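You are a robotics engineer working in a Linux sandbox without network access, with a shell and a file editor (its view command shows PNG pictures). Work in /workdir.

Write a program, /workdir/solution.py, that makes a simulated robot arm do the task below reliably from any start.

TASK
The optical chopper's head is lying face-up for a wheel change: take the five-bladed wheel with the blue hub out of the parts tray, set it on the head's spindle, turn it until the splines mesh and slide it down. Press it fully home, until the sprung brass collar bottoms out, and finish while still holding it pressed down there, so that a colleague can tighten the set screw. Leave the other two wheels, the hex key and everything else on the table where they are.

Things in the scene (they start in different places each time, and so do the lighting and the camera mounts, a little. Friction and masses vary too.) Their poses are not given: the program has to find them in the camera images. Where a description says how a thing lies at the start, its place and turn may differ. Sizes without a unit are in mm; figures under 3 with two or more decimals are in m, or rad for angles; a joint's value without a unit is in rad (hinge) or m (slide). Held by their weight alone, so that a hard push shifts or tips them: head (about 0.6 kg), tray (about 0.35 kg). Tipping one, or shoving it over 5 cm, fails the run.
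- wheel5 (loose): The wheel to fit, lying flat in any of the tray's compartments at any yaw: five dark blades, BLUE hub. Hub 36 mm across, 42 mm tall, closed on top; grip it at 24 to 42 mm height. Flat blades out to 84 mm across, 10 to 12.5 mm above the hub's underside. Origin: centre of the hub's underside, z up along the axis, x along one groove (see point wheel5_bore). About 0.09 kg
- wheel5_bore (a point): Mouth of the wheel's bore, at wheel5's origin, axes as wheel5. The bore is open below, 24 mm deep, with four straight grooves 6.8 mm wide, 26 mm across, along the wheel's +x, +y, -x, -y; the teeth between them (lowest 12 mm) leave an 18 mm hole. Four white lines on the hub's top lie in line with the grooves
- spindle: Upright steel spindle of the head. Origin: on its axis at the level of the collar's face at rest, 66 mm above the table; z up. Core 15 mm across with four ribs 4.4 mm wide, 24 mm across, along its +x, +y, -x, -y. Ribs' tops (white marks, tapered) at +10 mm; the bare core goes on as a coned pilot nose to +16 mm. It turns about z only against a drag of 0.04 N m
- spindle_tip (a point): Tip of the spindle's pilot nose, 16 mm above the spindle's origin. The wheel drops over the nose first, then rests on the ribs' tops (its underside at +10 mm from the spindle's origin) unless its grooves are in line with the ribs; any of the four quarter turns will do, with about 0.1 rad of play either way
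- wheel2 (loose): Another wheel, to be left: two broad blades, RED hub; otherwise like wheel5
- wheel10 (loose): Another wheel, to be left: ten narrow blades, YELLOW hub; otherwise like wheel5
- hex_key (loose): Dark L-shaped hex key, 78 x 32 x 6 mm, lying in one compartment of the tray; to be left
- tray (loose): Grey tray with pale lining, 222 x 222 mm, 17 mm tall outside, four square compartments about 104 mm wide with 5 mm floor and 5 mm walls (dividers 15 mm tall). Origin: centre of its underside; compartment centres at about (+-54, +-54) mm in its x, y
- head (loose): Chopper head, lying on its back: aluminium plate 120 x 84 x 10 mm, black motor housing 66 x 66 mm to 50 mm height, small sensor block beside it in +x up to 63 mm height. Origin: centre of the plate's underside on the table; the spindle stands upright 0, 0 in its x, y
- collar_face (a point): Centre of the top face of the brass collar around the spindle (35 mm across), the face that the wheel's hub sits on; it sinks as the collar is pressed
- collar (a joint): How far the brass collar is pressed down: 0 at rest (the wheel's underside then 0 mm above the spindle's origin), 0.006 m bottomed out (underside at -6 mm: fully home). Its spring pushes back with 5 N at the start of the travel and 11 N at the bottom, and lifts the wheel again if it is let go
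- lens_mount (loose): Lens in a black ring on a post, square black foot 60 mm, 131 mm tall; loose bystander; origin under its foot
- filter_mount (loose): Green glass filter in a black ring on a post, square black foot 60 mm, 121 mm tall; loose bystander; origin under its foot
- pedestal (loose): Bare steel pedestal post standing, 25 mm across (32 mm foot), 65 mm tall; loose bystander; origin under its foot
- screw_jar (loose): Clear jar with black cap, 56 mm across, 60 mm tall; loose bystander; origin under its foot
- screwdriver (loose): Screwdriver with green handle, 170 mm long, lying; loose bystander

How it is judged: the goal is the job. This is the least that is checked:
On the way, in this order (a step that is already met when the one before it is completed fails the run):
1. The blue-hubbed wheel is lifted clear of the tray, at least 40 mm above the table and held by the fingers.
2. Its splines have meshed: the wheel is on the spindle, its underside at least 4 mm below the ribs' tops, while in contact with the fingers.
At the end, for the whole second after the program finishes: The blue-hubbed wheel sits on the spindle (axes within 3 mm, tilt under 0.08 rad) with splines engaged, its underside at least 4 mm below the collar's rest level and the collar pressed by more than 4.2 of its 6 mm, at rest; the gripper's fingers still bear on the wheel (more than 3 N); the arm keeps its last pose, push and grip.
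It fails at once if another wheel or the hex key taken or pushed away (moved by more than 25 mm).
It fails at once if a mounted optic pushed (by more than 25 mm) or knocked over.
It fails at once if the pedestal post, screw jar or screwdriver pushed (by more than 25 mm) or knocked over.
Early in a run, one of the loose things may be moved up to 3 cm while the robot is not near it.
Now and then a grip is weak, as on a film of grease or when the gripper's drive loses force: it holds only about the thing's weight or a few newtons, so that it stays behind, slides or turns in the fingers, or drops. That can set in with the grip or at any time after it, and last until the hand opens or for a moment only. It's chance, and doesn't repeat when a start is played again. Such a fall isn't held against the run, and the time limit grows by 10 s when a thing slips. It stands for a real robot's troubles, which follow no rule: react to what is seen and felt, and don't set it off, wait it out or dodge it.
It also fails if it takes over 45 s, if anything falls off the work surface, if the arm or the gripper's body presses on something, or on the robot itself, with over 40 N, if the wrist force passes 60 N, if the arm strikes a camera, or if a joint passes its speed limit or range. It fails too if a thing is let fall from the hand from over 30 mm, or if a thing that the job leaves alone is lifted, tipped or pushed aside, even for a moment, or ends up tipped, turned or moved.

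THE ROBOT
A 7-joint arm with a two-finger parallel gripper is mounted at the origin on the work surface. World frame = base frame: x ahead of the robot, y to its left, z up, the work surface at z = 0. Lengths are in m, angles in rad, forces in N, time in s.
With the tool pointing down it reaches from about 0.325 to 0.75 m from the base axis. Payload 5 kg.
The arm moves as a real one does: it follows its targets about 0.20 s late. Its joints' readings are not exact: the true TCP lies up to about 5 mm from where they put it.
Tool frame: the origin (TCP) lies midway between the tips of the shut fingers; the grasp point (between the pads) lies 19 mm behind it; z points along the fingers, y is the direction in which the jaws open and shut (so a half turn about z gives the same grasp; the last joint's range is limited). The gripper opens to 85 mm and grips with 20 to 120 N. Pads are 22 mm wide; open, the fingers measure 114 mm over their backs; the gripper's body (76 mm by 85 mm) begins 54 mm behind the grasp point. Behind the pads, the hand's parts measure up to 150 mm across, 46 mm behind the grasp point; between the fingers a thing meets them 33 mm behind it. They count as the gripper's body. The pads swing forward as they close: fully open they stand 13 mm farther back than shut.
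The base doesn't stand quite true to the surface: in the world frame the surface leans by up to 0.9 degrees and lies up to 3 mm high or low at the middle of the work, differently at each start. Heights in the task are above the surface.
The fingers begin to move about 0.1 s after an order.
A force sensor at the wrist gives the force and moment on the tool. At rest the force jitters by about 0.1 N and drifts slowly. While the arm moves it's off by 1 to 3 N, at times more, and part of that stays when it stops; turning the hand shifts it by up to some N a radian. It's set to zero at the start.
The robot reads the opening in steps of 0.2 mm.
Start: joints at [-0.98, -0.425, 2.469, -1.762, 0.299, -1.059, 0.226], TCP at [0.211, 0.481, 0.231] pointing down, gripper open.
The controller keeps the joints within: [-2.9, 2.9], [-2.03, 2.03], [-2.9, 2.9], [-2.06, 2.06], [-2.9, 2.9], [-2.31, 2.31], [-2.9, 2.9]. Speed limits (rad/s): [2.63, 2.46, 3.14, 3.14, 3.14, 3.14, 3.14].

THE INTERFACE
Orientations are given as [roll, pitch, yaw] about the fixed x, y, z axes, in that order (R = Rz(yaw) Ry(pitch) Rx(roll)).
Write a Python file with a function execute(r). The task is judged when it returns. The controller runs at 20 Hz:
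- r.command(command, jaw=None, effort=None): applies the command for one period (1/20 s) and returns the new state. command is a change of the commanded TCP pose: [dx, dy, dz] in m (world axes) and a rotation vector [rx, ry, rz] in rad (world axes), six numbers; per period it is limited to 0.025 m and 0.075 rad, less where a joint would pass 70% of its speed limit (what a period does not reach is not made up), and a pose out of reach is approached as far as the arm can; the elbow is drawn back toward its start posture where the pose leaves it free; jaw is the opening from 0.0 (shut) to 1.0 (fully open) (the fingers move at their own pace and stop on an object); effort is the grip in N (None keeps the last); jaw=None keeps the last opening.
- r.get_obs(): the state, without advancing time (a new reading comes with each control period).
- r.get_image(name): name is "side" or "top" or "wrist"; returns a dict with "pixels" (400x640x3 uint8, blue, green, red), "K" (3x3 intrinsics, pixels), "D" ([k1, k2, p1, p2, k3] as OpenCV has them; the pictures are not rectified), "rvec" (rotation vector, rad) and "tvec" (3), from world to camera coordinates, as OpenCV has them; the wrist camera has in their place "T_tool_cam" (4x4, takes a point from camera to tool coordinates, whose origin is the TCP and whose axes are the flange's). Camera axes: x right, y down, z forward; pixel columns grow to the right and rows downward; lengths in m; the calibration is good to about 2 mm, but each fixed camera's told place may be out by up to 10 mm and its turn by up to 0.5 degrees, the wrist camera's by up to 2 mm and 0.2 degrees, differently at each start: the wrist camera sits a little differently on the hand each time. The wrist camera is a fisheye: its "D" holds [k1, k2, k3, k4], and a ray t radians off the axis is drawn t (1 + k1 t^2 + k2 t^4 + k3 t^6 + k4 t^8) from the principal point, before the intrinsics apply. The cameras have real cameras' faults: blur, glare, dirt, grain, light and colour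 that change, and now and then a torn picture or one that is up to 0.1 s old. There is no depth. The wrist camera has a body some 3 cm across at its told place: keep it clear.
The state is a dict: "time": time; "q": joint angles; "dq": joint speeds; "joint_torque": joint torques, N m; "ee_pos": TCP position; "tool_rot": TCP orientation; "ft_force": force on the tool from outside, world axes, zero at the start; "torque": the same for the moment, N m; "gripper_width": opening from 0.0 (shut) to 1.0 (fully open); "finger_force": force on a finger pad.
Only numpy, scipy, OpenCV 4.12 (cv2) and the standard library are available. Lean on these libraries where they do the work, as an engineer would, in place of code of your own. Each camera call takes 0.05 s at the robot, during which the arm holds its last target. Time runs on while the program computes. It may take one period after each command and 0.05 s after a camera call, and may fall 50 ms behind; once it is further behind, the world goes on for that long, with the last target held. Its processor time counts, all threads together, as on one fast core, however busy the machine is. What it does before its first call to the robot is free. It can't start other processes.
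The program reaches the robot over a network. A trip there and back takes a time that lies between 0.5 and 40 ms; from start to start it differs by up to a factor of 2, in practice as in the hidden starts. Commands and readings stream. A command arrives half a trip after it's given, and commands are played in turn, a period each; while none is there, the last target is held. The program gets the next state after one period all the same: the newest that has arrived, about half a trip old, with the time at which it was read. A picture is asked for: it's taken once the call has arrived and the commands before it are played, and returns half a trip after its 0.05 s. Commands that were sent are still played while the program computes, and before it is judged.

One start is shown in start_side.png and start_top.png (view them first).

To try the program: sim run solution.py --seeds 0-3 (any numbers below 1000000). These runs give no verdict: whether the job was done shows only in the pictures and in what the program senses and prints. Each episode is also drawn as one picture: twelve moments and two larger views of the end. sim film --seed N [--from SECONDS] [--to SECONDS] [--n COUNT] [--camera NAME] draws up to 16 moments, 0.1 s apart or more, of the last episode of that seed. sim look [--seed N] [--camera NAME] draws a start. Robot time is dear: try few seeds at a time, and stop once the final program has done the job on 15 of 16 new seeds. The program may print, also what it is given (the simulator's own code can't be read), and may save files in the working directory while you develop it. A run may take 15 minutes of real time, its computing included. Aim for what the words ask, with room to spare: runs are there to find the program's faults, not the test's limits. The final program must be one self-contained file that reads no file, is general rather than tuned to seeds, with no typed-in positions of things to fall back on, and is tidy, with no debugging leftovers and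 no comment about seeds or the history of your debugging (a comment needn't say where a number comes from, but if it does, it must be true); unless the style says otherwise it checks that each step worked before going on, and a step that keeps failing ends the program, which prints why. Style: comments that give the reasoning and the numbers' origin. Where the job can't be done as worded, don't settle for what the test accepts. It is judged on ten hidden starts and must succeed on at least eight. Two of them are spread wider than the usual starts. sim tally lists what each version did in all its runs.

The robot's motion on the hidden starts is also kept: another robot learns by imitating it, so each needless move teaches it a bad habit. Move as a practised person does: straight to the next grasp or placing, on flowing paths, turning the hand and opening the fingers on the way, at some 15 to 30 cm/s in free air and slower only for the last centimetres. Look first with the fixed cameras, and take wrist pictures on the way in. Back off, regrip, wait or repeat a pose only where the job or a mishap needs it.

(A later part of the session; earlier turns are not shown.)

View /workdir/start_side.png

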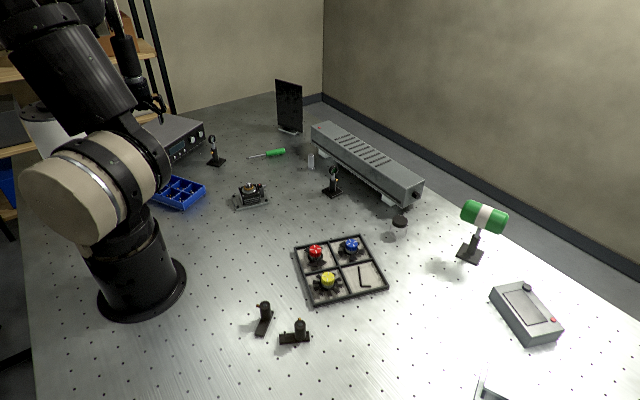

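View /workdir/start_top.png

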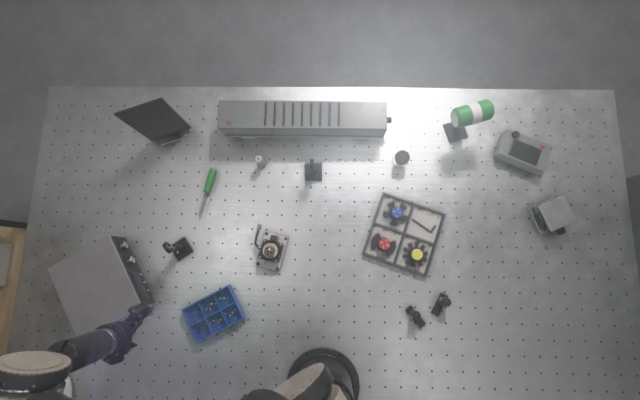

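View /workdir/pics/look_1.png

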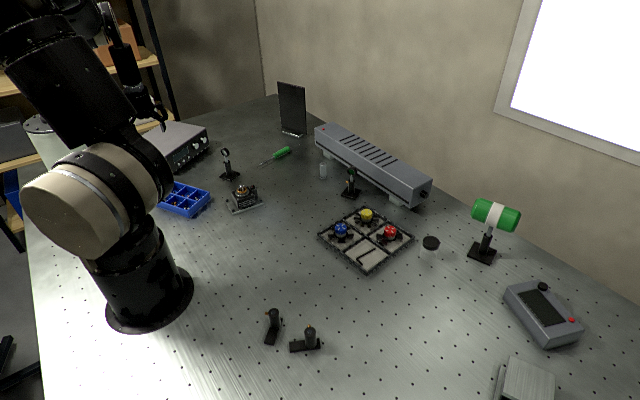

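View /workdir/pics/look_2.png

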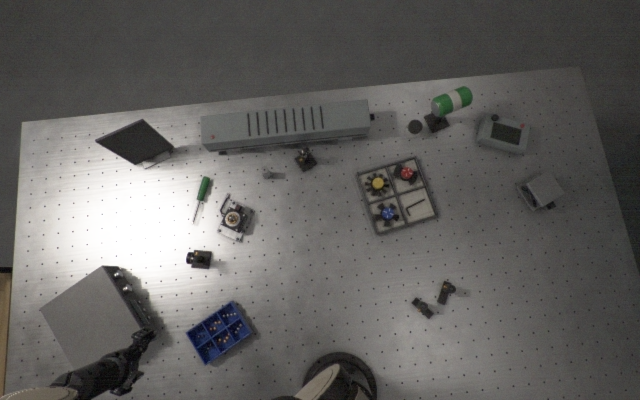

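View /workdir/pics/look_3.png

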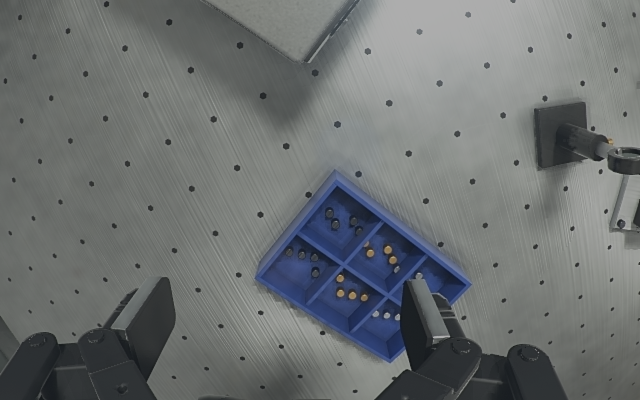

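```bash
cd /workdir; for s in 3 4 5 6 7 8 9 10 11 12 13 14; do sim look --seed $s --camera top; done >/dev/null; python3 - <<'E'
import cv2,numpy as np,pickle,glob
ims=[cv2.imread(f'pics/look_{i}.png')[70:370,110:530] for i in range(4,16)]
cv2.imwrite('m.png',np.vstack([np.hstack(ims[i:i+4]) for i in (0,4,8)]))
d=pickle.load(open('data/s_57126.pkl','rb'))
for n in ('top','side'):
    R=cv2.Rodrigues(d[n]['rvec'])[0];print(n,-R.T@d[n]['tvec'])
a=cv2.resize(d['top']['pixels'][180:290,235:460],None,fx=6,fy=6,interpolation=cv2.INTER_CUBIC)
b=cv2.resize(d['side']['pixels'][170:310,200:425],None,fx=6,fy=6,interpolation=cv2.INTER_CUBIC)
cv2.imwrite('z.png',np.vstack([a,b]))
E
```

View /workdir/m.png

View /workdir/z.png

```text
top [ 0.37984048 -0.01789157  1.20056365]
side [ 0.02496485 -0.82486172  0.80834361]
```

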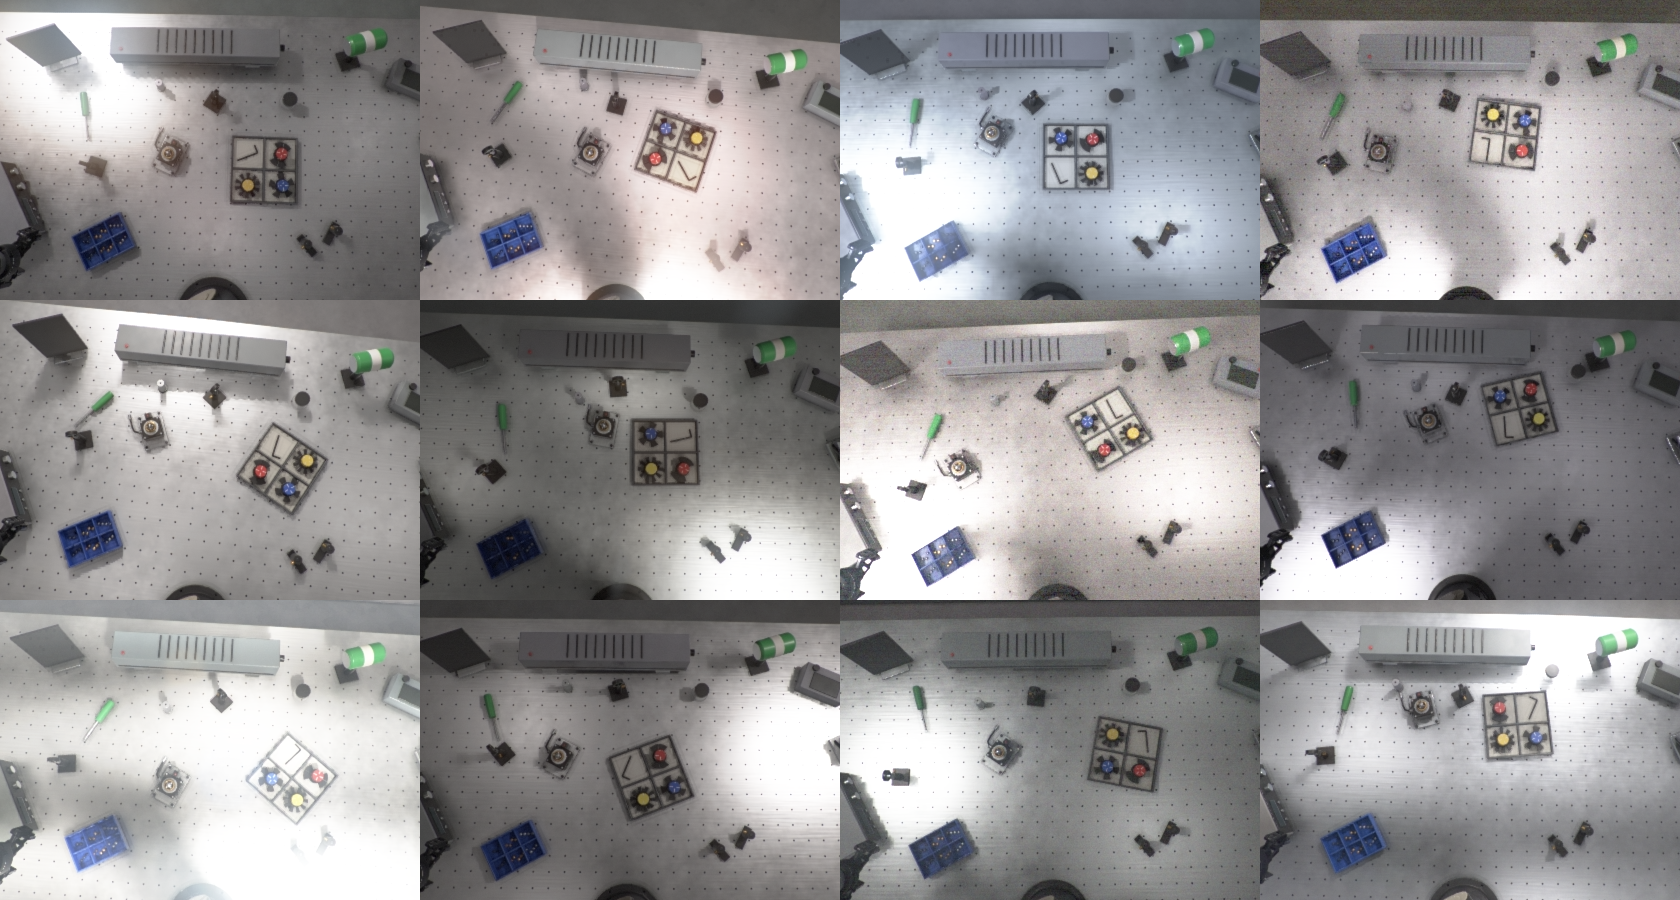

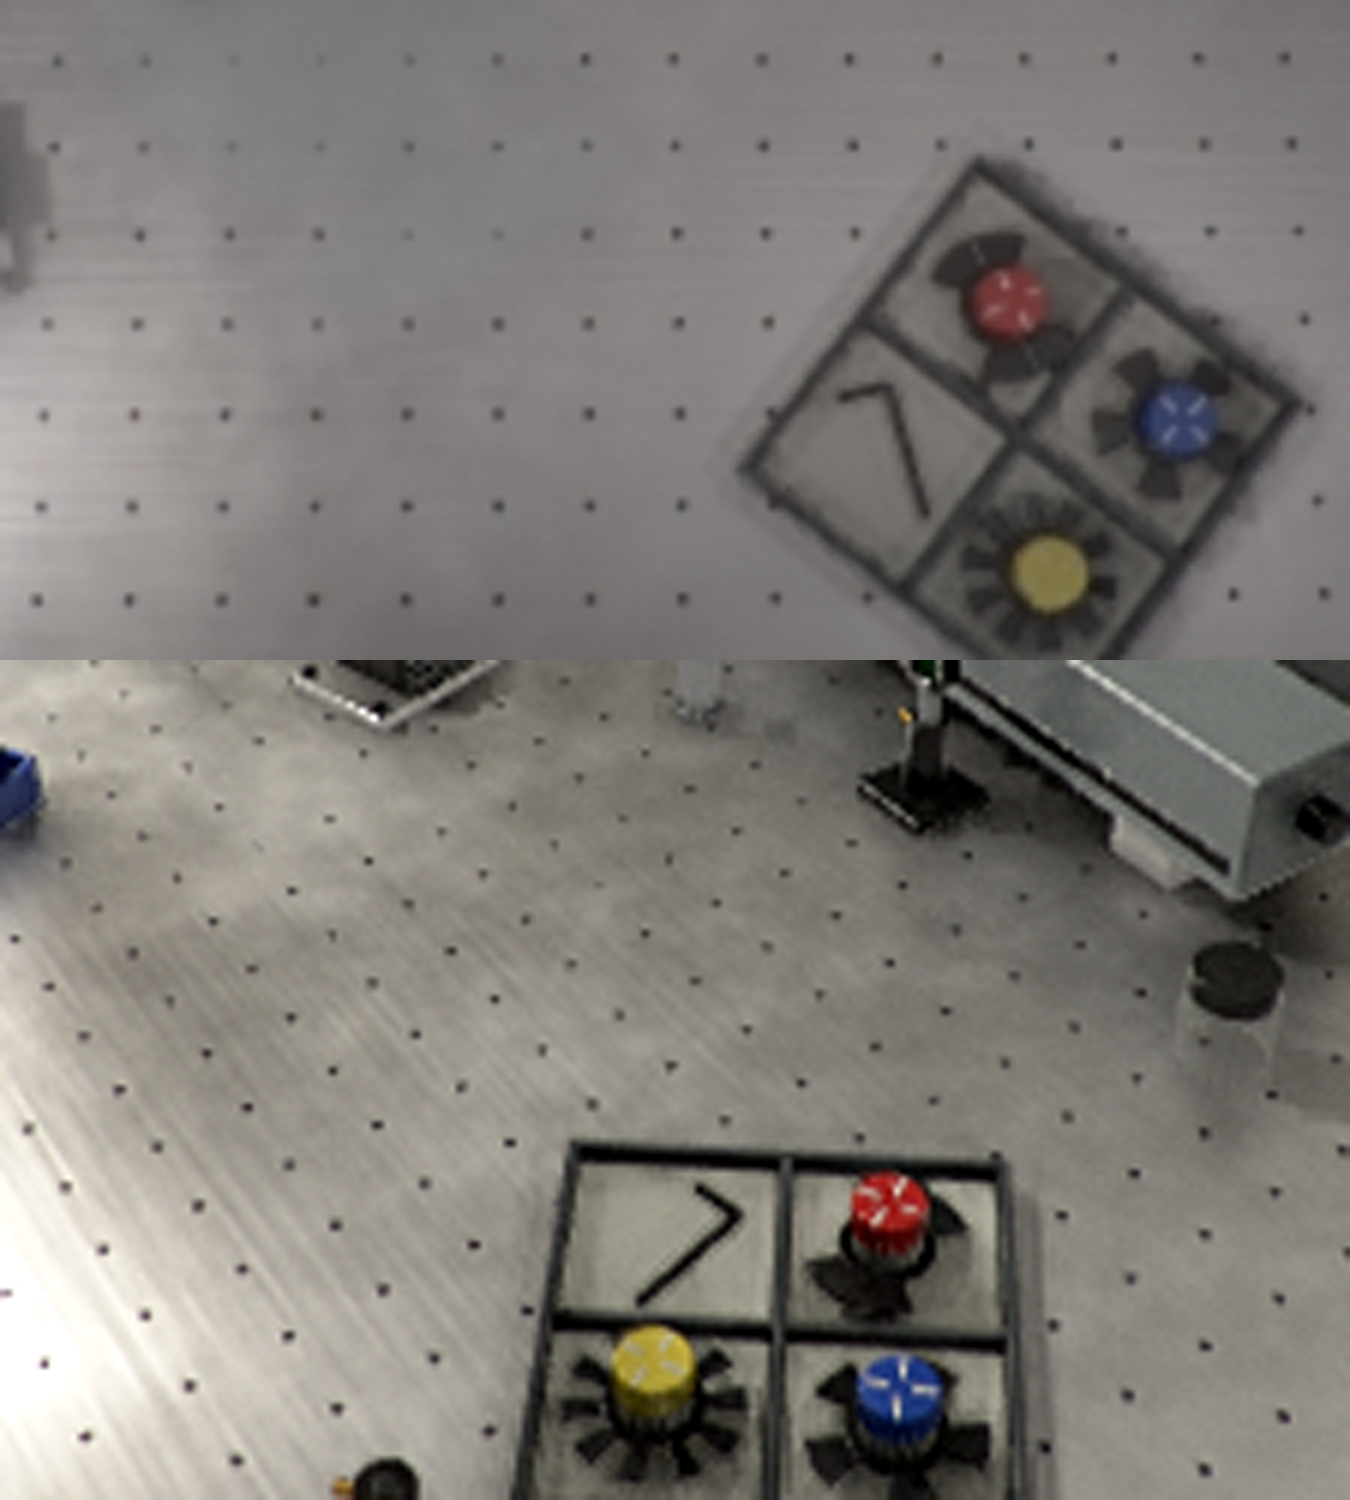

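```bash
cd /workdir; cat > t1.py <<'E'
import cv2,numpy as np,pickle,glob
def rect(im,z,res=0.002,x=(0.25,0.85),y=(-0.55,0.55)):
    X,Y=np.meshgrid(np.arange(*x,res),np.arange(*y,res),indexing='ij')
    P=np.stack([X,Y,np.full_like(X,z)],-1).reshape(-1,3)
    uv=cv2.projectPoints(P,im['rvec'],im['tvec'],im['K'],im['D'])[0].reshape(*X.shape,2).astype(np.float32)
    return cv2.remap(im['pixels'],uv,None,cv2.INTER_CUBIC)
d=pickle.load(open('data/s_57126.pkl','rb'))
ims=[dict(d['top'],pixels=cv2.imread(f'pics/look_{i}.png')) for i in range(4,16)]+[pickle.load(open(f,'rb'))['top'] for f in ('data/s_57126.pkl','data/s_317648.pkl')]
a=np.arange(-25,26)*2;rr=np.hypot(*np.meshgrid(a,a))
T=np.where(rr<17,.8,np.where(rr<37,0,.8)).astype(np.float32)
out=[]
for im in ims:
    R=rect(im,0.06);g=cv2.cvtColor(R,cv2.COLOR_BGR2GRAY).astype(np.float32)
    s=cv2.matchTemplate(g,T,cv2.TM_CCOEFF_NORMED);i,j=np.unravel_index(s.argmax(),s.shape)
    m=s.max();s[max(i-20,0):i+20,max(j-20,0):j+20]=0
    print(m,s.max(),.25+(i+25)*.002,-.55+(j+25)*.002)
    out.append(cv2.resize(cv2.getRectSubPix(R,(90,90),(float(j+25),float(i+25))),None,fx=3,fy=3,interpolation=cv2.INTER_CUBIC))
out.append(out[-1]*0)
cv2.imwrite('m.png',np.vstack([np.hstack(out[i:i+5]) for i in (0,5,10)]))
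E
python3 t1.py
```

View /workdir/m.png

```text
0.5911033 0.56689084 0.432 -0.12400000000000005
0.6001263 0.5844994 0.698 0.03599999999999992
0.65525794 0.60308087 0.46799999999999997 -0.136
0.6337843 0.5785338 0.712 0.061999999999999944
0.5513178 0.53664577 0.778 -0.48400000000000004
0.60208035 0.5791775 0.756 0.03199999999999992
0.5907461 0.58342093 0.5940000000000001 -0.274
0.6278993 0.5615411 0.732 0.03599999999999992
0.5731202 0.5598321 0.386 -0.274
0.6148065 0.597579 0.744 0.03199999999999992
0.63220704 0.5669706 0.722 0.03599999999999992
0.57831097 0.5671878 0.72 0.020000000000000018
0.6172215 0.5264672 0.764 0.008000000000000007
0.6413323 0.5923825 0.72 0.027999999999999914
```

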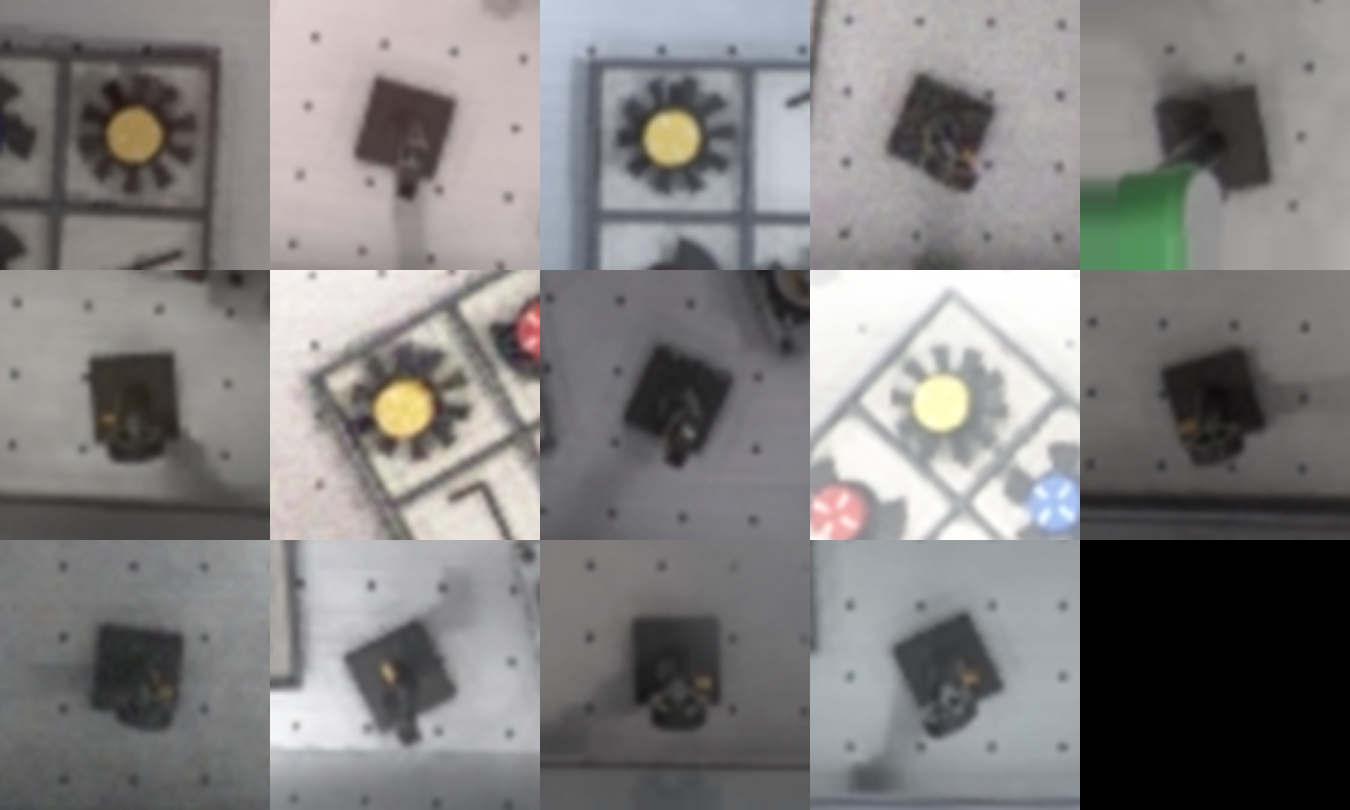

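```bash
cd /workdir; cat > t2.py <<'E'
exec(open('t1.py').read().split("a=np.arange")[0])
pts=[(170,154),(591,153),(992,133),(1379,152),(152,427),(604,425),(959,467),(1430,420),(170,785),(558,755),(1002,752),(1422,707)]
out=[]
for im,(u,v) in zip(ims,pts):
    u=u%420+110;v=v%300+70
    out.append(cv2.resize(im['pixels'][v-25:v+25,u-25:u+25],None,fx=7,fy=7,interpolation=cv2.INTER_CUBIC))
cv2.imwrite('m.png',np.vstack([np.hstack(out[i:i+4]) for i in (0,4,8)]))
d1=pickle.load(open('data/s_317648.pkl','rb'))
cv2.imwrite('z.png',np.vstack([np.hstack([rect(x['top'],.066),rect(x['side'],.066)]) for x in (d,d1)]))
E
python3 t2.py
```

View /workdir/m.png

View /workdir/z.png

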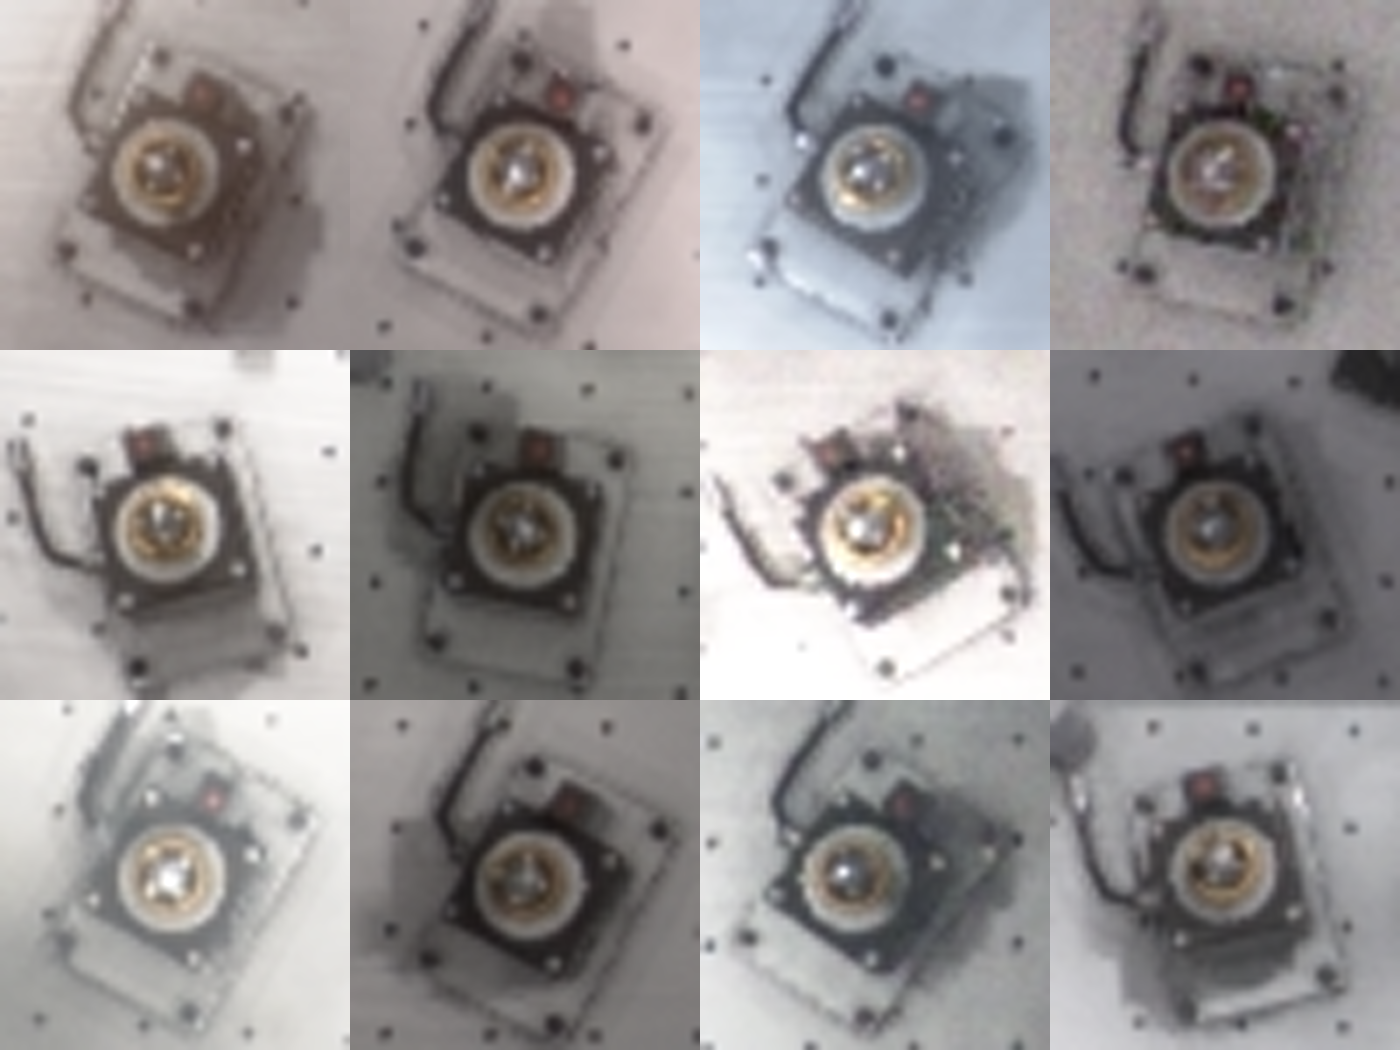

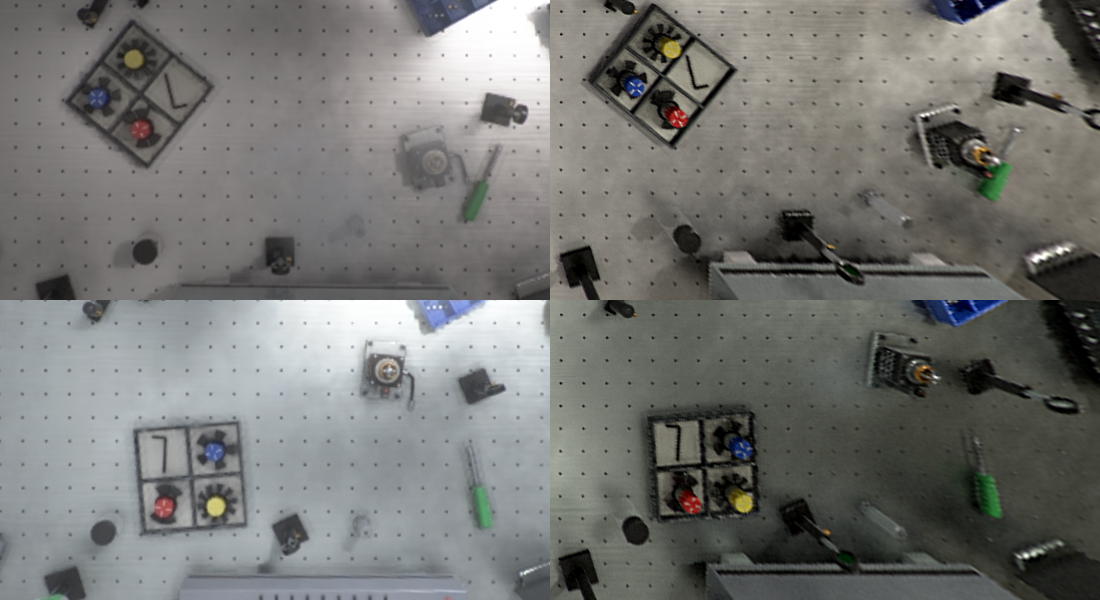

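```bash
cd /workdir; cat > p1.py <<'E'
import numpy as np, pickle
from scipy.spatial.transform import Rotation as Ro
def execute(r):
    o=r.get_obs(); L=[]; I=[]
    top=r.get_image('top'); key=int(abs(top['tvec'][0])*1e7)
    H,W={57126:((.57,.316),(.444,-.358)),317648:((.39,.226),(.553,-.123))}[key]
    c=np.r_[o['ee_pos'],o['tool_rot'][2]]
    def snap(tag):
        a=r.get_obs(); im=r.get_image('wrist'); I.append((tag,a,im,r.get_obs()))
    def go(t,T,hold=8,every=0):
        nonlocal c
        c0=c.copy();n=int(T*20)
        for i in range(1,n+1+hold):
            s=min(i/n,1);s=s*s*(3-2*s);p=c0+(np.array(t)-c0)*s;d=p-c;c=p
            L.append((c.copy(),r.command([*d[:3],0,0,d[3]])))
            if every and i%every==0 and i<n: snap('mv')
        snap('st')
    go([*H,.22,0.3],1.8,every=8)
    go([H[0]-.04,H[1],.15,0.3],.7)
    go([*H,.115,0.3],.6)
    go([*H,.19,0.3],.6,0)
    go([*W,.17,0.3],2,every=6)
    go([*W,.09,0.3],.7)
    go([*W,.055,0.3],.5)
    pickle.dump((L,I),open('data/e_%d.pkl'%key,'wb'))
E
sim run p1.py --seeds 0-1; cat > t3.py <<'E'
import pickle,numpy as np,cv2
np.set_printoptions(precision=4,suppress=True,linewidth=200)
for k,f in ((57126,'m.png'),(317648,'z.png')):
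    L,I=pickle.load(open(f'data/e_{k}.pkl','rb'))
    S=[i for i in I if i[0]=='st'];S.pop(3)
    cv2.imwrite(f,np.vstack([np.hstack([s[2]['pixels'] for s in S[i:i+2]]) for i in (0,2,4)]))
for t,a,im,b in I: print(t,a['time'],b['time'])
for c,o in L[:70]: print(o['time'],c,o['ee_pos'],o['tool_rot'],o['ft_force'])
print(L[-1])
E
python3 t3.py
```

View /workdir/m.png

View /workdir/z.png

```text
seed 0: ran (11.82 s)
  peaks (forces smoothed over 0.04 s; joint_speed as a share of its limit): {'wrist_N': 1.53, 'joint_speed': 0.4}
seed 1: ran (12.0 s)
  peaks (forces smoothed over 0.04 s; joint_speed as a share of its limit): {'wrist_N': 0.9, 'joint_speed': 0.72}
seed 0 drawn, picture: /workdir/pics/film_4_0.png
seed 1 drawn, picture: /workdir/pics/film_4_1.png
2 run
mv 0.4667 0.5417
mv 0.9417 1.0167
mv 1.4167 1.4917
mv 1.8917 1.975
st 2.575 2.65
st 3.75 3.825
st 4.825 4.9
st 5.5 5.5833
mv 5.8833 5.9583
mv 6.2583 6.3333
mv 6.6333 6.7167
mv 7.0167 7.1
mv 7.4 7.475
mv 7.775 7.85
st 8.45 8.5333
st 9.6333 9.7167
st 10.6167 10.6917
0.1167 [0.211 0.48  0.231 1.156] [0.2106 0.4806 0.231 ] [3.1412 0.0007 1.158 ] [ 0.11   -0.001   0.0232]
0.1667 [0.2122 0.4783 0.2309 1.1503] [0.2106 0.4806 0.231 ] [3.1411 0.0007 1.158 ] [-0.0182  0.1166  0.0204]
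0.2167 [0.2141 0.4756 0.2308 1.1411] [0.2106 0.4806 0.231 ] [3.1412 0.0007 1.158 ] [0.0219 0.1673 0.1967]
0.2667 [0.2167 0.4719 0.2307 1.1286] [0.2108 0.4802 0.2309] [3.1409 0.0012 1.1565] [-0.0687  0.5959 -0.0401]
0.3167 [0.22   0.4672 0.2305 1.1129] [0.2115 0.479  0.2307] [3.1406 0.0017 1.1525] [-0.2912  0.886   0.9126]
0.3667 [0.2239 0.4617 0.2302 1.0944] [0.2129 0.477  0.2303] [3.1403 0.002  1.1456] [-0.7969  0.2567 -0.1214]
0.4167 [0.2283 0.4555 0.2299 1.0733] [0.2151 0.4741 0.2301] [3.1397 0.0021 1.1359] [-0.5799  1.0504  0.6784]
0.4667 [0.2332 0.4485 0.2296 1.0497] [0.2178 0.4705 0.23  ] [3.1394 0.002  1.1238] [-0.2487  1.0153  0.5119]
0.5917 [0.2386 0.4408 0.2293 1.0239] [0.2264 0.4587 0.2302] [3.1407 0.0006 1.084 ] [ 0.1472  0.2047 -0.206 ]
0.6417 [0.2444 0.4326 0.229  0.9962] [0.2292 0.4548 0.2307] [-3.1405 -0.0004  1.0702] [-0.3229 -0.2866 -0.8615]
0.6917 [0.2506 0.4238 0.2286 0.9666] [0.2319 0.4513 0.231 ] [-3.1389 -0.0016  1.0566] [-0.587   0.7363 -1.0424]
0.7417 [0.2571 0.4146 0.2282 0.9355] [0.235  0.4467 0.2307] [-3.1387 -0.0018  1.0402] [-1.125   1.6291 -1.4956]
0.7917 [0.2639 0.405  0.2278 0.9031] [0.2394 0.4403 0.23  ] [-3.1402 -0.0009  1.0197] [-1.1571  0.6066 -0.0173]
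0.8417 [0.2709 0.395  0.2273 0.8696] [0.2447 0.4327 0.2292] [3.1411 0.     0.9952] [-1.5881  0.2413  0.428 ]
0.8917 [0.2781 0.3848 0.2269 0.8352] [0.2508 0.4243 0.2287] [3.1398 0.0004 0.9677] [-1.1273 -0.4544  0.1234]
0.9417 [0.2854 0.3744 0.2264 0.8002] [0.2571 0.4156 0.2283] [3.1394 0.0004 0.9384] [-1.8196  0.8579 -0.3009]
1.0667 [0.2928 0.3639 0.226  0.7647] [0.2733 0.3929 0.2279] [ 3.1415 -0.0004  0.8617] [-2.3121 -1.571   0.1462]
1.1167 [0.3003 0.3533 0.2255 0.729 ] [0.2782 0.3859 0.228 ] [-3.1395 -0.0008  0.8375] [-1.8885 -1.5582 -0.5872]
1.1667 [0.3078 0.3427 0.2251 0.6933] [0.2822 0.3801 0.2279] [-3.1379 -0.0013  0.8165] [-2.9973 -1.0475 -1.5162]
1.2167 [0.3152 0.3322 0.2246 0.6578] [0.2866 0.3737 0.2274] [-3.1378 -0.0013  0.7939] [-2.0648  0.4351 -0.1333]
1.2667 [0.3225 0.3218 0.2242 0.6227] [0.2921 0.3656 0.2267] [-3.1389 -0.0007  0.7675] [-1.4349  0.9905  0.4006]
1.3167 [0.3297 0.3116 0.2237 0.5883] [0.2986 0.3563 0.2261] [-3.1401 -0.0003  0.7372] [-2.0521 -0.5047  1.8686]
1.3667 [0.3367 0.3016 0.2233 0.5548] [0.306  0.3464 0.2257] [-3.1411 -0.0005  0.7053] [-0.3219  0.4887  1.7919]
1.4167 [0.3435 0.292  0.2229 0.5224] [0.3131 0.3365 0.2253] [-3.1402 -0.0005  0.6716] [-0.6279 -0.7268 -0.1408]
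1.5417 [0.35   0.2828 0.2225 0.4914] [0.3302 0.3124 0.2245] [-3.1377 -0.0002  0.5879] [-2.1796 -0.9948  0.5249]
1.5917 [0.3562 0.274  0.2221 0.4618] [0.336  0.3042 0.2241] [-3.1391 -0.0004  0.5615] [-3.2193  0.8433 -1.4329]
1.6417 [0.362  0.2658 0.2217 0.4341] [0.3404 0.2978 0.2237] [-3.1403 -0.0002  0.5404] [-3.9702  1.3986 -0.7295]
1.6917 [0.3674 0.2581 0.2214 0.4083] [0.3445 0.2918 0.2231] [-3.141   0.0001  0.5197] [-3.4535 -0.8039 -0.2736]
1.7417 [0.3723 0.2511 0.2211 0.3847] [0.3492 0.2851 0.2227] [3.1411 0.0003 0.4968] [-4.5635  0.2187 -1.0558]
1.7917 [0.3767 0.2449 0.2208 0.3636] [0.3545 0.2776 0.2223] [3.1397 0.0001 0.4717] [-5.0124  1.0156  0.8262]
1.8417 [0.3806 0.2394 0.2206 0.3451] [0.3601 0.2696 0.2219] [ 3.1384 -0.0001  0.4457] [-2.8469  0.0362  3.0527]
1.8917 [0.3838 0.2347 0.2204 0.3294] [0.3656 0.2619 0.2216] [ 3.1376 -0.0003  0.4203] [-3.6717 -0.9627  1.8073]
2.025 [0.3865 0.231  0.2202 0.3169] [0.3776 0.2437 0.2207] [3.1375 0.0002 0.3623] [-3.3544 -1.2452 -0.6393]
2.075 [0.3884 0.2283 0.2201 0.3077] [0.3806 0.2389 0.2205] [3.1378 0.0005 0.347 ] [-2.2404 -1.0723 -0.2429]
2.125 [0.3896 0.2266 0.22   0.3019] [0.3826 0.2357 0.2204] [3.1387 0.0008 0.3361] [-3.9011 -0.0709  0.1096]
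2.175 [0.39  0.226 0.22  0.3  ] [0.3842 0.2337 0.2204] [3.14   0.0007 0.3279] [-2.5994  0.3796 -0.5343]
2.225 [0.39  0.226 0.22  0.3  ] [0.3856 0.2321 0.2204] [3.1411 0.0006 0.3211] [-2.0581  0.0675 -0.2266]
2.275 [0.39  0.226 0.22  0.3  ] [0.3868 0.2306 0.2203] [-3.1415  0.0005  0.3152] [-2.6398 -0.1932  0.6361]
2.325 [0.39  0.226 0.22  0.3  ] [0.3879 0.2292 0.2203] [-3.1414  0.0004  0.3103] [-3.5615 -0.5539  0.2293]
2.375 [0.39  0.226 0.22  0.3  ] [0.3886 0.2281 0.2203] [-3.1415  0.0004  0.3066] [-3.5281 -0.3283  0.3001]
2.425 [0.39  0.226 0.22  0.3  ] [0.3891 0.2274 0.2202] [3.1415 0.0003 0.3042] [-3.6432 -0.6658 -0.0713]
2.475 [0.39  0.226 0.22  0.3  ] [0.3894 0.2271 0.2202] [3.1414 0.0002 0.303 ] [-3.6802 -0.5276 -0.2415]
2.525 [0.39  0.226 0.22  0.3  ] [0.3895 0.227  0.2202] [3.1413 0.0001 0.3025] [-3.8731 -0.2037 -0.0782]
2.575 [0.39  0.226 0.22  0.3  ] [0.3895 0.227  0.2202] [3.1413 0.0001 0.3024] [-3.8746 -0.1584 -0.1639]
2.7 [0.3894 0.226  0.219  0.3   ] [0.3896 0.2269 0.2202] [3.1414 0.0001 0.302 ] [-3.982  -0.353  -0.0043]
2.75 [0.3878 0.226  0.2161 0.3   ] [0.3896 0.2269 0.2202] [-3.1415  0.0002  0.3015] [-3.8498 -0.4718 -0.0599]
2.8 [0.3853 0.226  0.2117 0.3   ] [0.3895 0.2273 0.2201] [-3.1401  0.0001  0.3019] [-3.9617 -0.5537  0.4073]
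2.85 [0.3821 0.226  0.2061 0.3   ] [0.3888 0.2285 0.2195] [-3.1361 -0.0001  0.3039] [-3.1224 -0.5532  0.422 ]
2.9 [0.3783 0.226  0.1996 0.3   ] [0.3872 0.2297 0.218 ] [-3.13    0.0007  0.3057] [-4.0028 -0.1646  0.4532]
2.95 [0.3743 0.226  0.1924 0.3   ] [0.3845 0.2308 0.2155] [-3.1229  0.0026  0.3072] [-4.7929 -1.1426  0.8149]
3.0 [0.37  0.226 0.185 0.3  ] [0.3809 0.2316 0.2119] [-3.1163  0.0054  0.308 ] [-4.3682 -1.1779  0.0926]
3.05 [0.3657 0.226  0.1776 0.3   ] [0.377  0.2321 0.2073] [-3.1119  0.0078  0.308 ] [-3.5142 -1.9839 -0.6397]
3.1 [0.3617 0.226  0.1704 0.3   ] [0.3729 0.2318 0.2017] [-3.1114  0.0101  0.3068] [-3.4364 -0.8722 -0.3272]
3.15 [0.3579 0.226  0.1639 0.3   ] [0.3682 0.2305 0.1955] [-3.1151  0.0137  0.3045] [-3.1562 -0.3415  1.0581]
3.2 [0.3547 0.226  0.1583 0.3   ] [0.3638 0.2285 0.1887] [-3.1222  0.0169  0.3011] [-2.0856 -0.6719 -1.6007]
3.25 [0.3522 0.226  0.1539 0.3   ] [0.3597 0.2262 0.182 ] [-3.1308  0.0194  0.2971] [-2.9907  0.6147 -1.5228]
3.3 [0.3506 0.226  0.151  0.3   ] [0.3562 0.224  0.1754] [-3.1392  0.0211  0.2931] [-3.9553  0.0302 -0.7977]
3.35 [0.35  0.226 0.15  0.3  ] [0.3534 0.2221 0.1694] [3.1365 0.0214 0.289 ] [-5.5581 -1.5819 -0.9178]
3.4 [0.35  0.226 0.15  0.3  ] [0.3521 0.2202 0.1639] [3.1281 0.0192 0.2851] [-3.922  -1.2868  0.1027]
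3.45 [0.35  0.226 0.15  0.3  ] [0.3526 0.2177 0.159 ] [3.1166 0.0144 0.2824] [-4.2605 -0.2283  0.9441]
3.5 [0.35  0.226 0.15  0.3  ] [0.3541 0.2151 0.1548] [3.1042 0.0093 0.282 ] [-4.2592 -0.5025 -0.8667]
3.55 [0.35  0.226 0.15  0.3  ] [0.3551 0.2137 0.1516] [3.0963 0.0063 0.2842] [-3.6522 -0.3099 -1.1918]
3.6 [0.35  0.226 0.15  0.3  ] [0.355  0.2143 0.1497] [3.0963 0.0053 0.2877] [-3.4459 -0.819  -1.4289]
3.65 [0.35  0.226 0.15  0.3  ] [0.3542 0.2164 0.1491] [3.1031 0.0049 0.2915] [-3.5534 -0.6485 -1.6056]
3.7 [0.35  0.226 0.15  0.3  ] [0.353  0.2196 0.1498] [3.115  0.0044 0.2949] [-3.9469 -1.0436 -1.5208]
3.75 [0.35  0.226 0.15  0.3  ] [0.3519 0.223  0.1513] [3.1291 0.0034 0.2972] [-2.0701 -0.0892 -0.3171]
3.875 [0.3508 0.226  0.1493 0.3   ] [0.3503 0.2289 0.1549] [-3.1275  0.0004  0.2992] [-4.1349 -0.2877 -0.4289]
3.925 [0.353  0.226  0.1474 0.3   ] [0.3501 0.2296 0.1553] [-3.1247 -0.0001  0.2995] [-3.9977 -0.6906  0.1579]
3.975 [0.3563 0.226  0.1445 0.3   ] [0.3502 0.2295 0.1549] [-3.1257 -0.0002  0.2999] [-4.2943 -0.3915 -0.3396]
4.025 [0.3604 0.226  0.1409 0.3   ] [0.3506 0.2289 0.154 ] [-3.129   0.      0.2998] [-4.9722 -0.446  -0.0115]
(array([ 0.553, -0.123,  0.055,  0.3  ]), {'time': 10.6167, 'q': array([-2.5154, -0.889 ,  2.5249, -1.6943,  0.6844, -0.7875, -0.6161]), 'dq': array([-0.0247,  0.0633,  0.0778, -0.0077, -0.081 ,  0.0366,  0.0709]), 'joint_torque': array([ -8.7829,  90.6913, -16.8729,  11.2918,  -3.0762,   1.5542,   0.1537]), 'ee_pos': array([ 0.5539, -0.1234,  0.058 ]), 'tool_rot': array([3.1406, 0.0017, 0.2988]), 'ft_force': array([-2.8903, -0.6021, -0.3845]), 'torque': array([ 0.0033,  0.0091, -0.0115]), 'finger_force': 0.0, 'gripper_width': 0.9995316159250585})
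```

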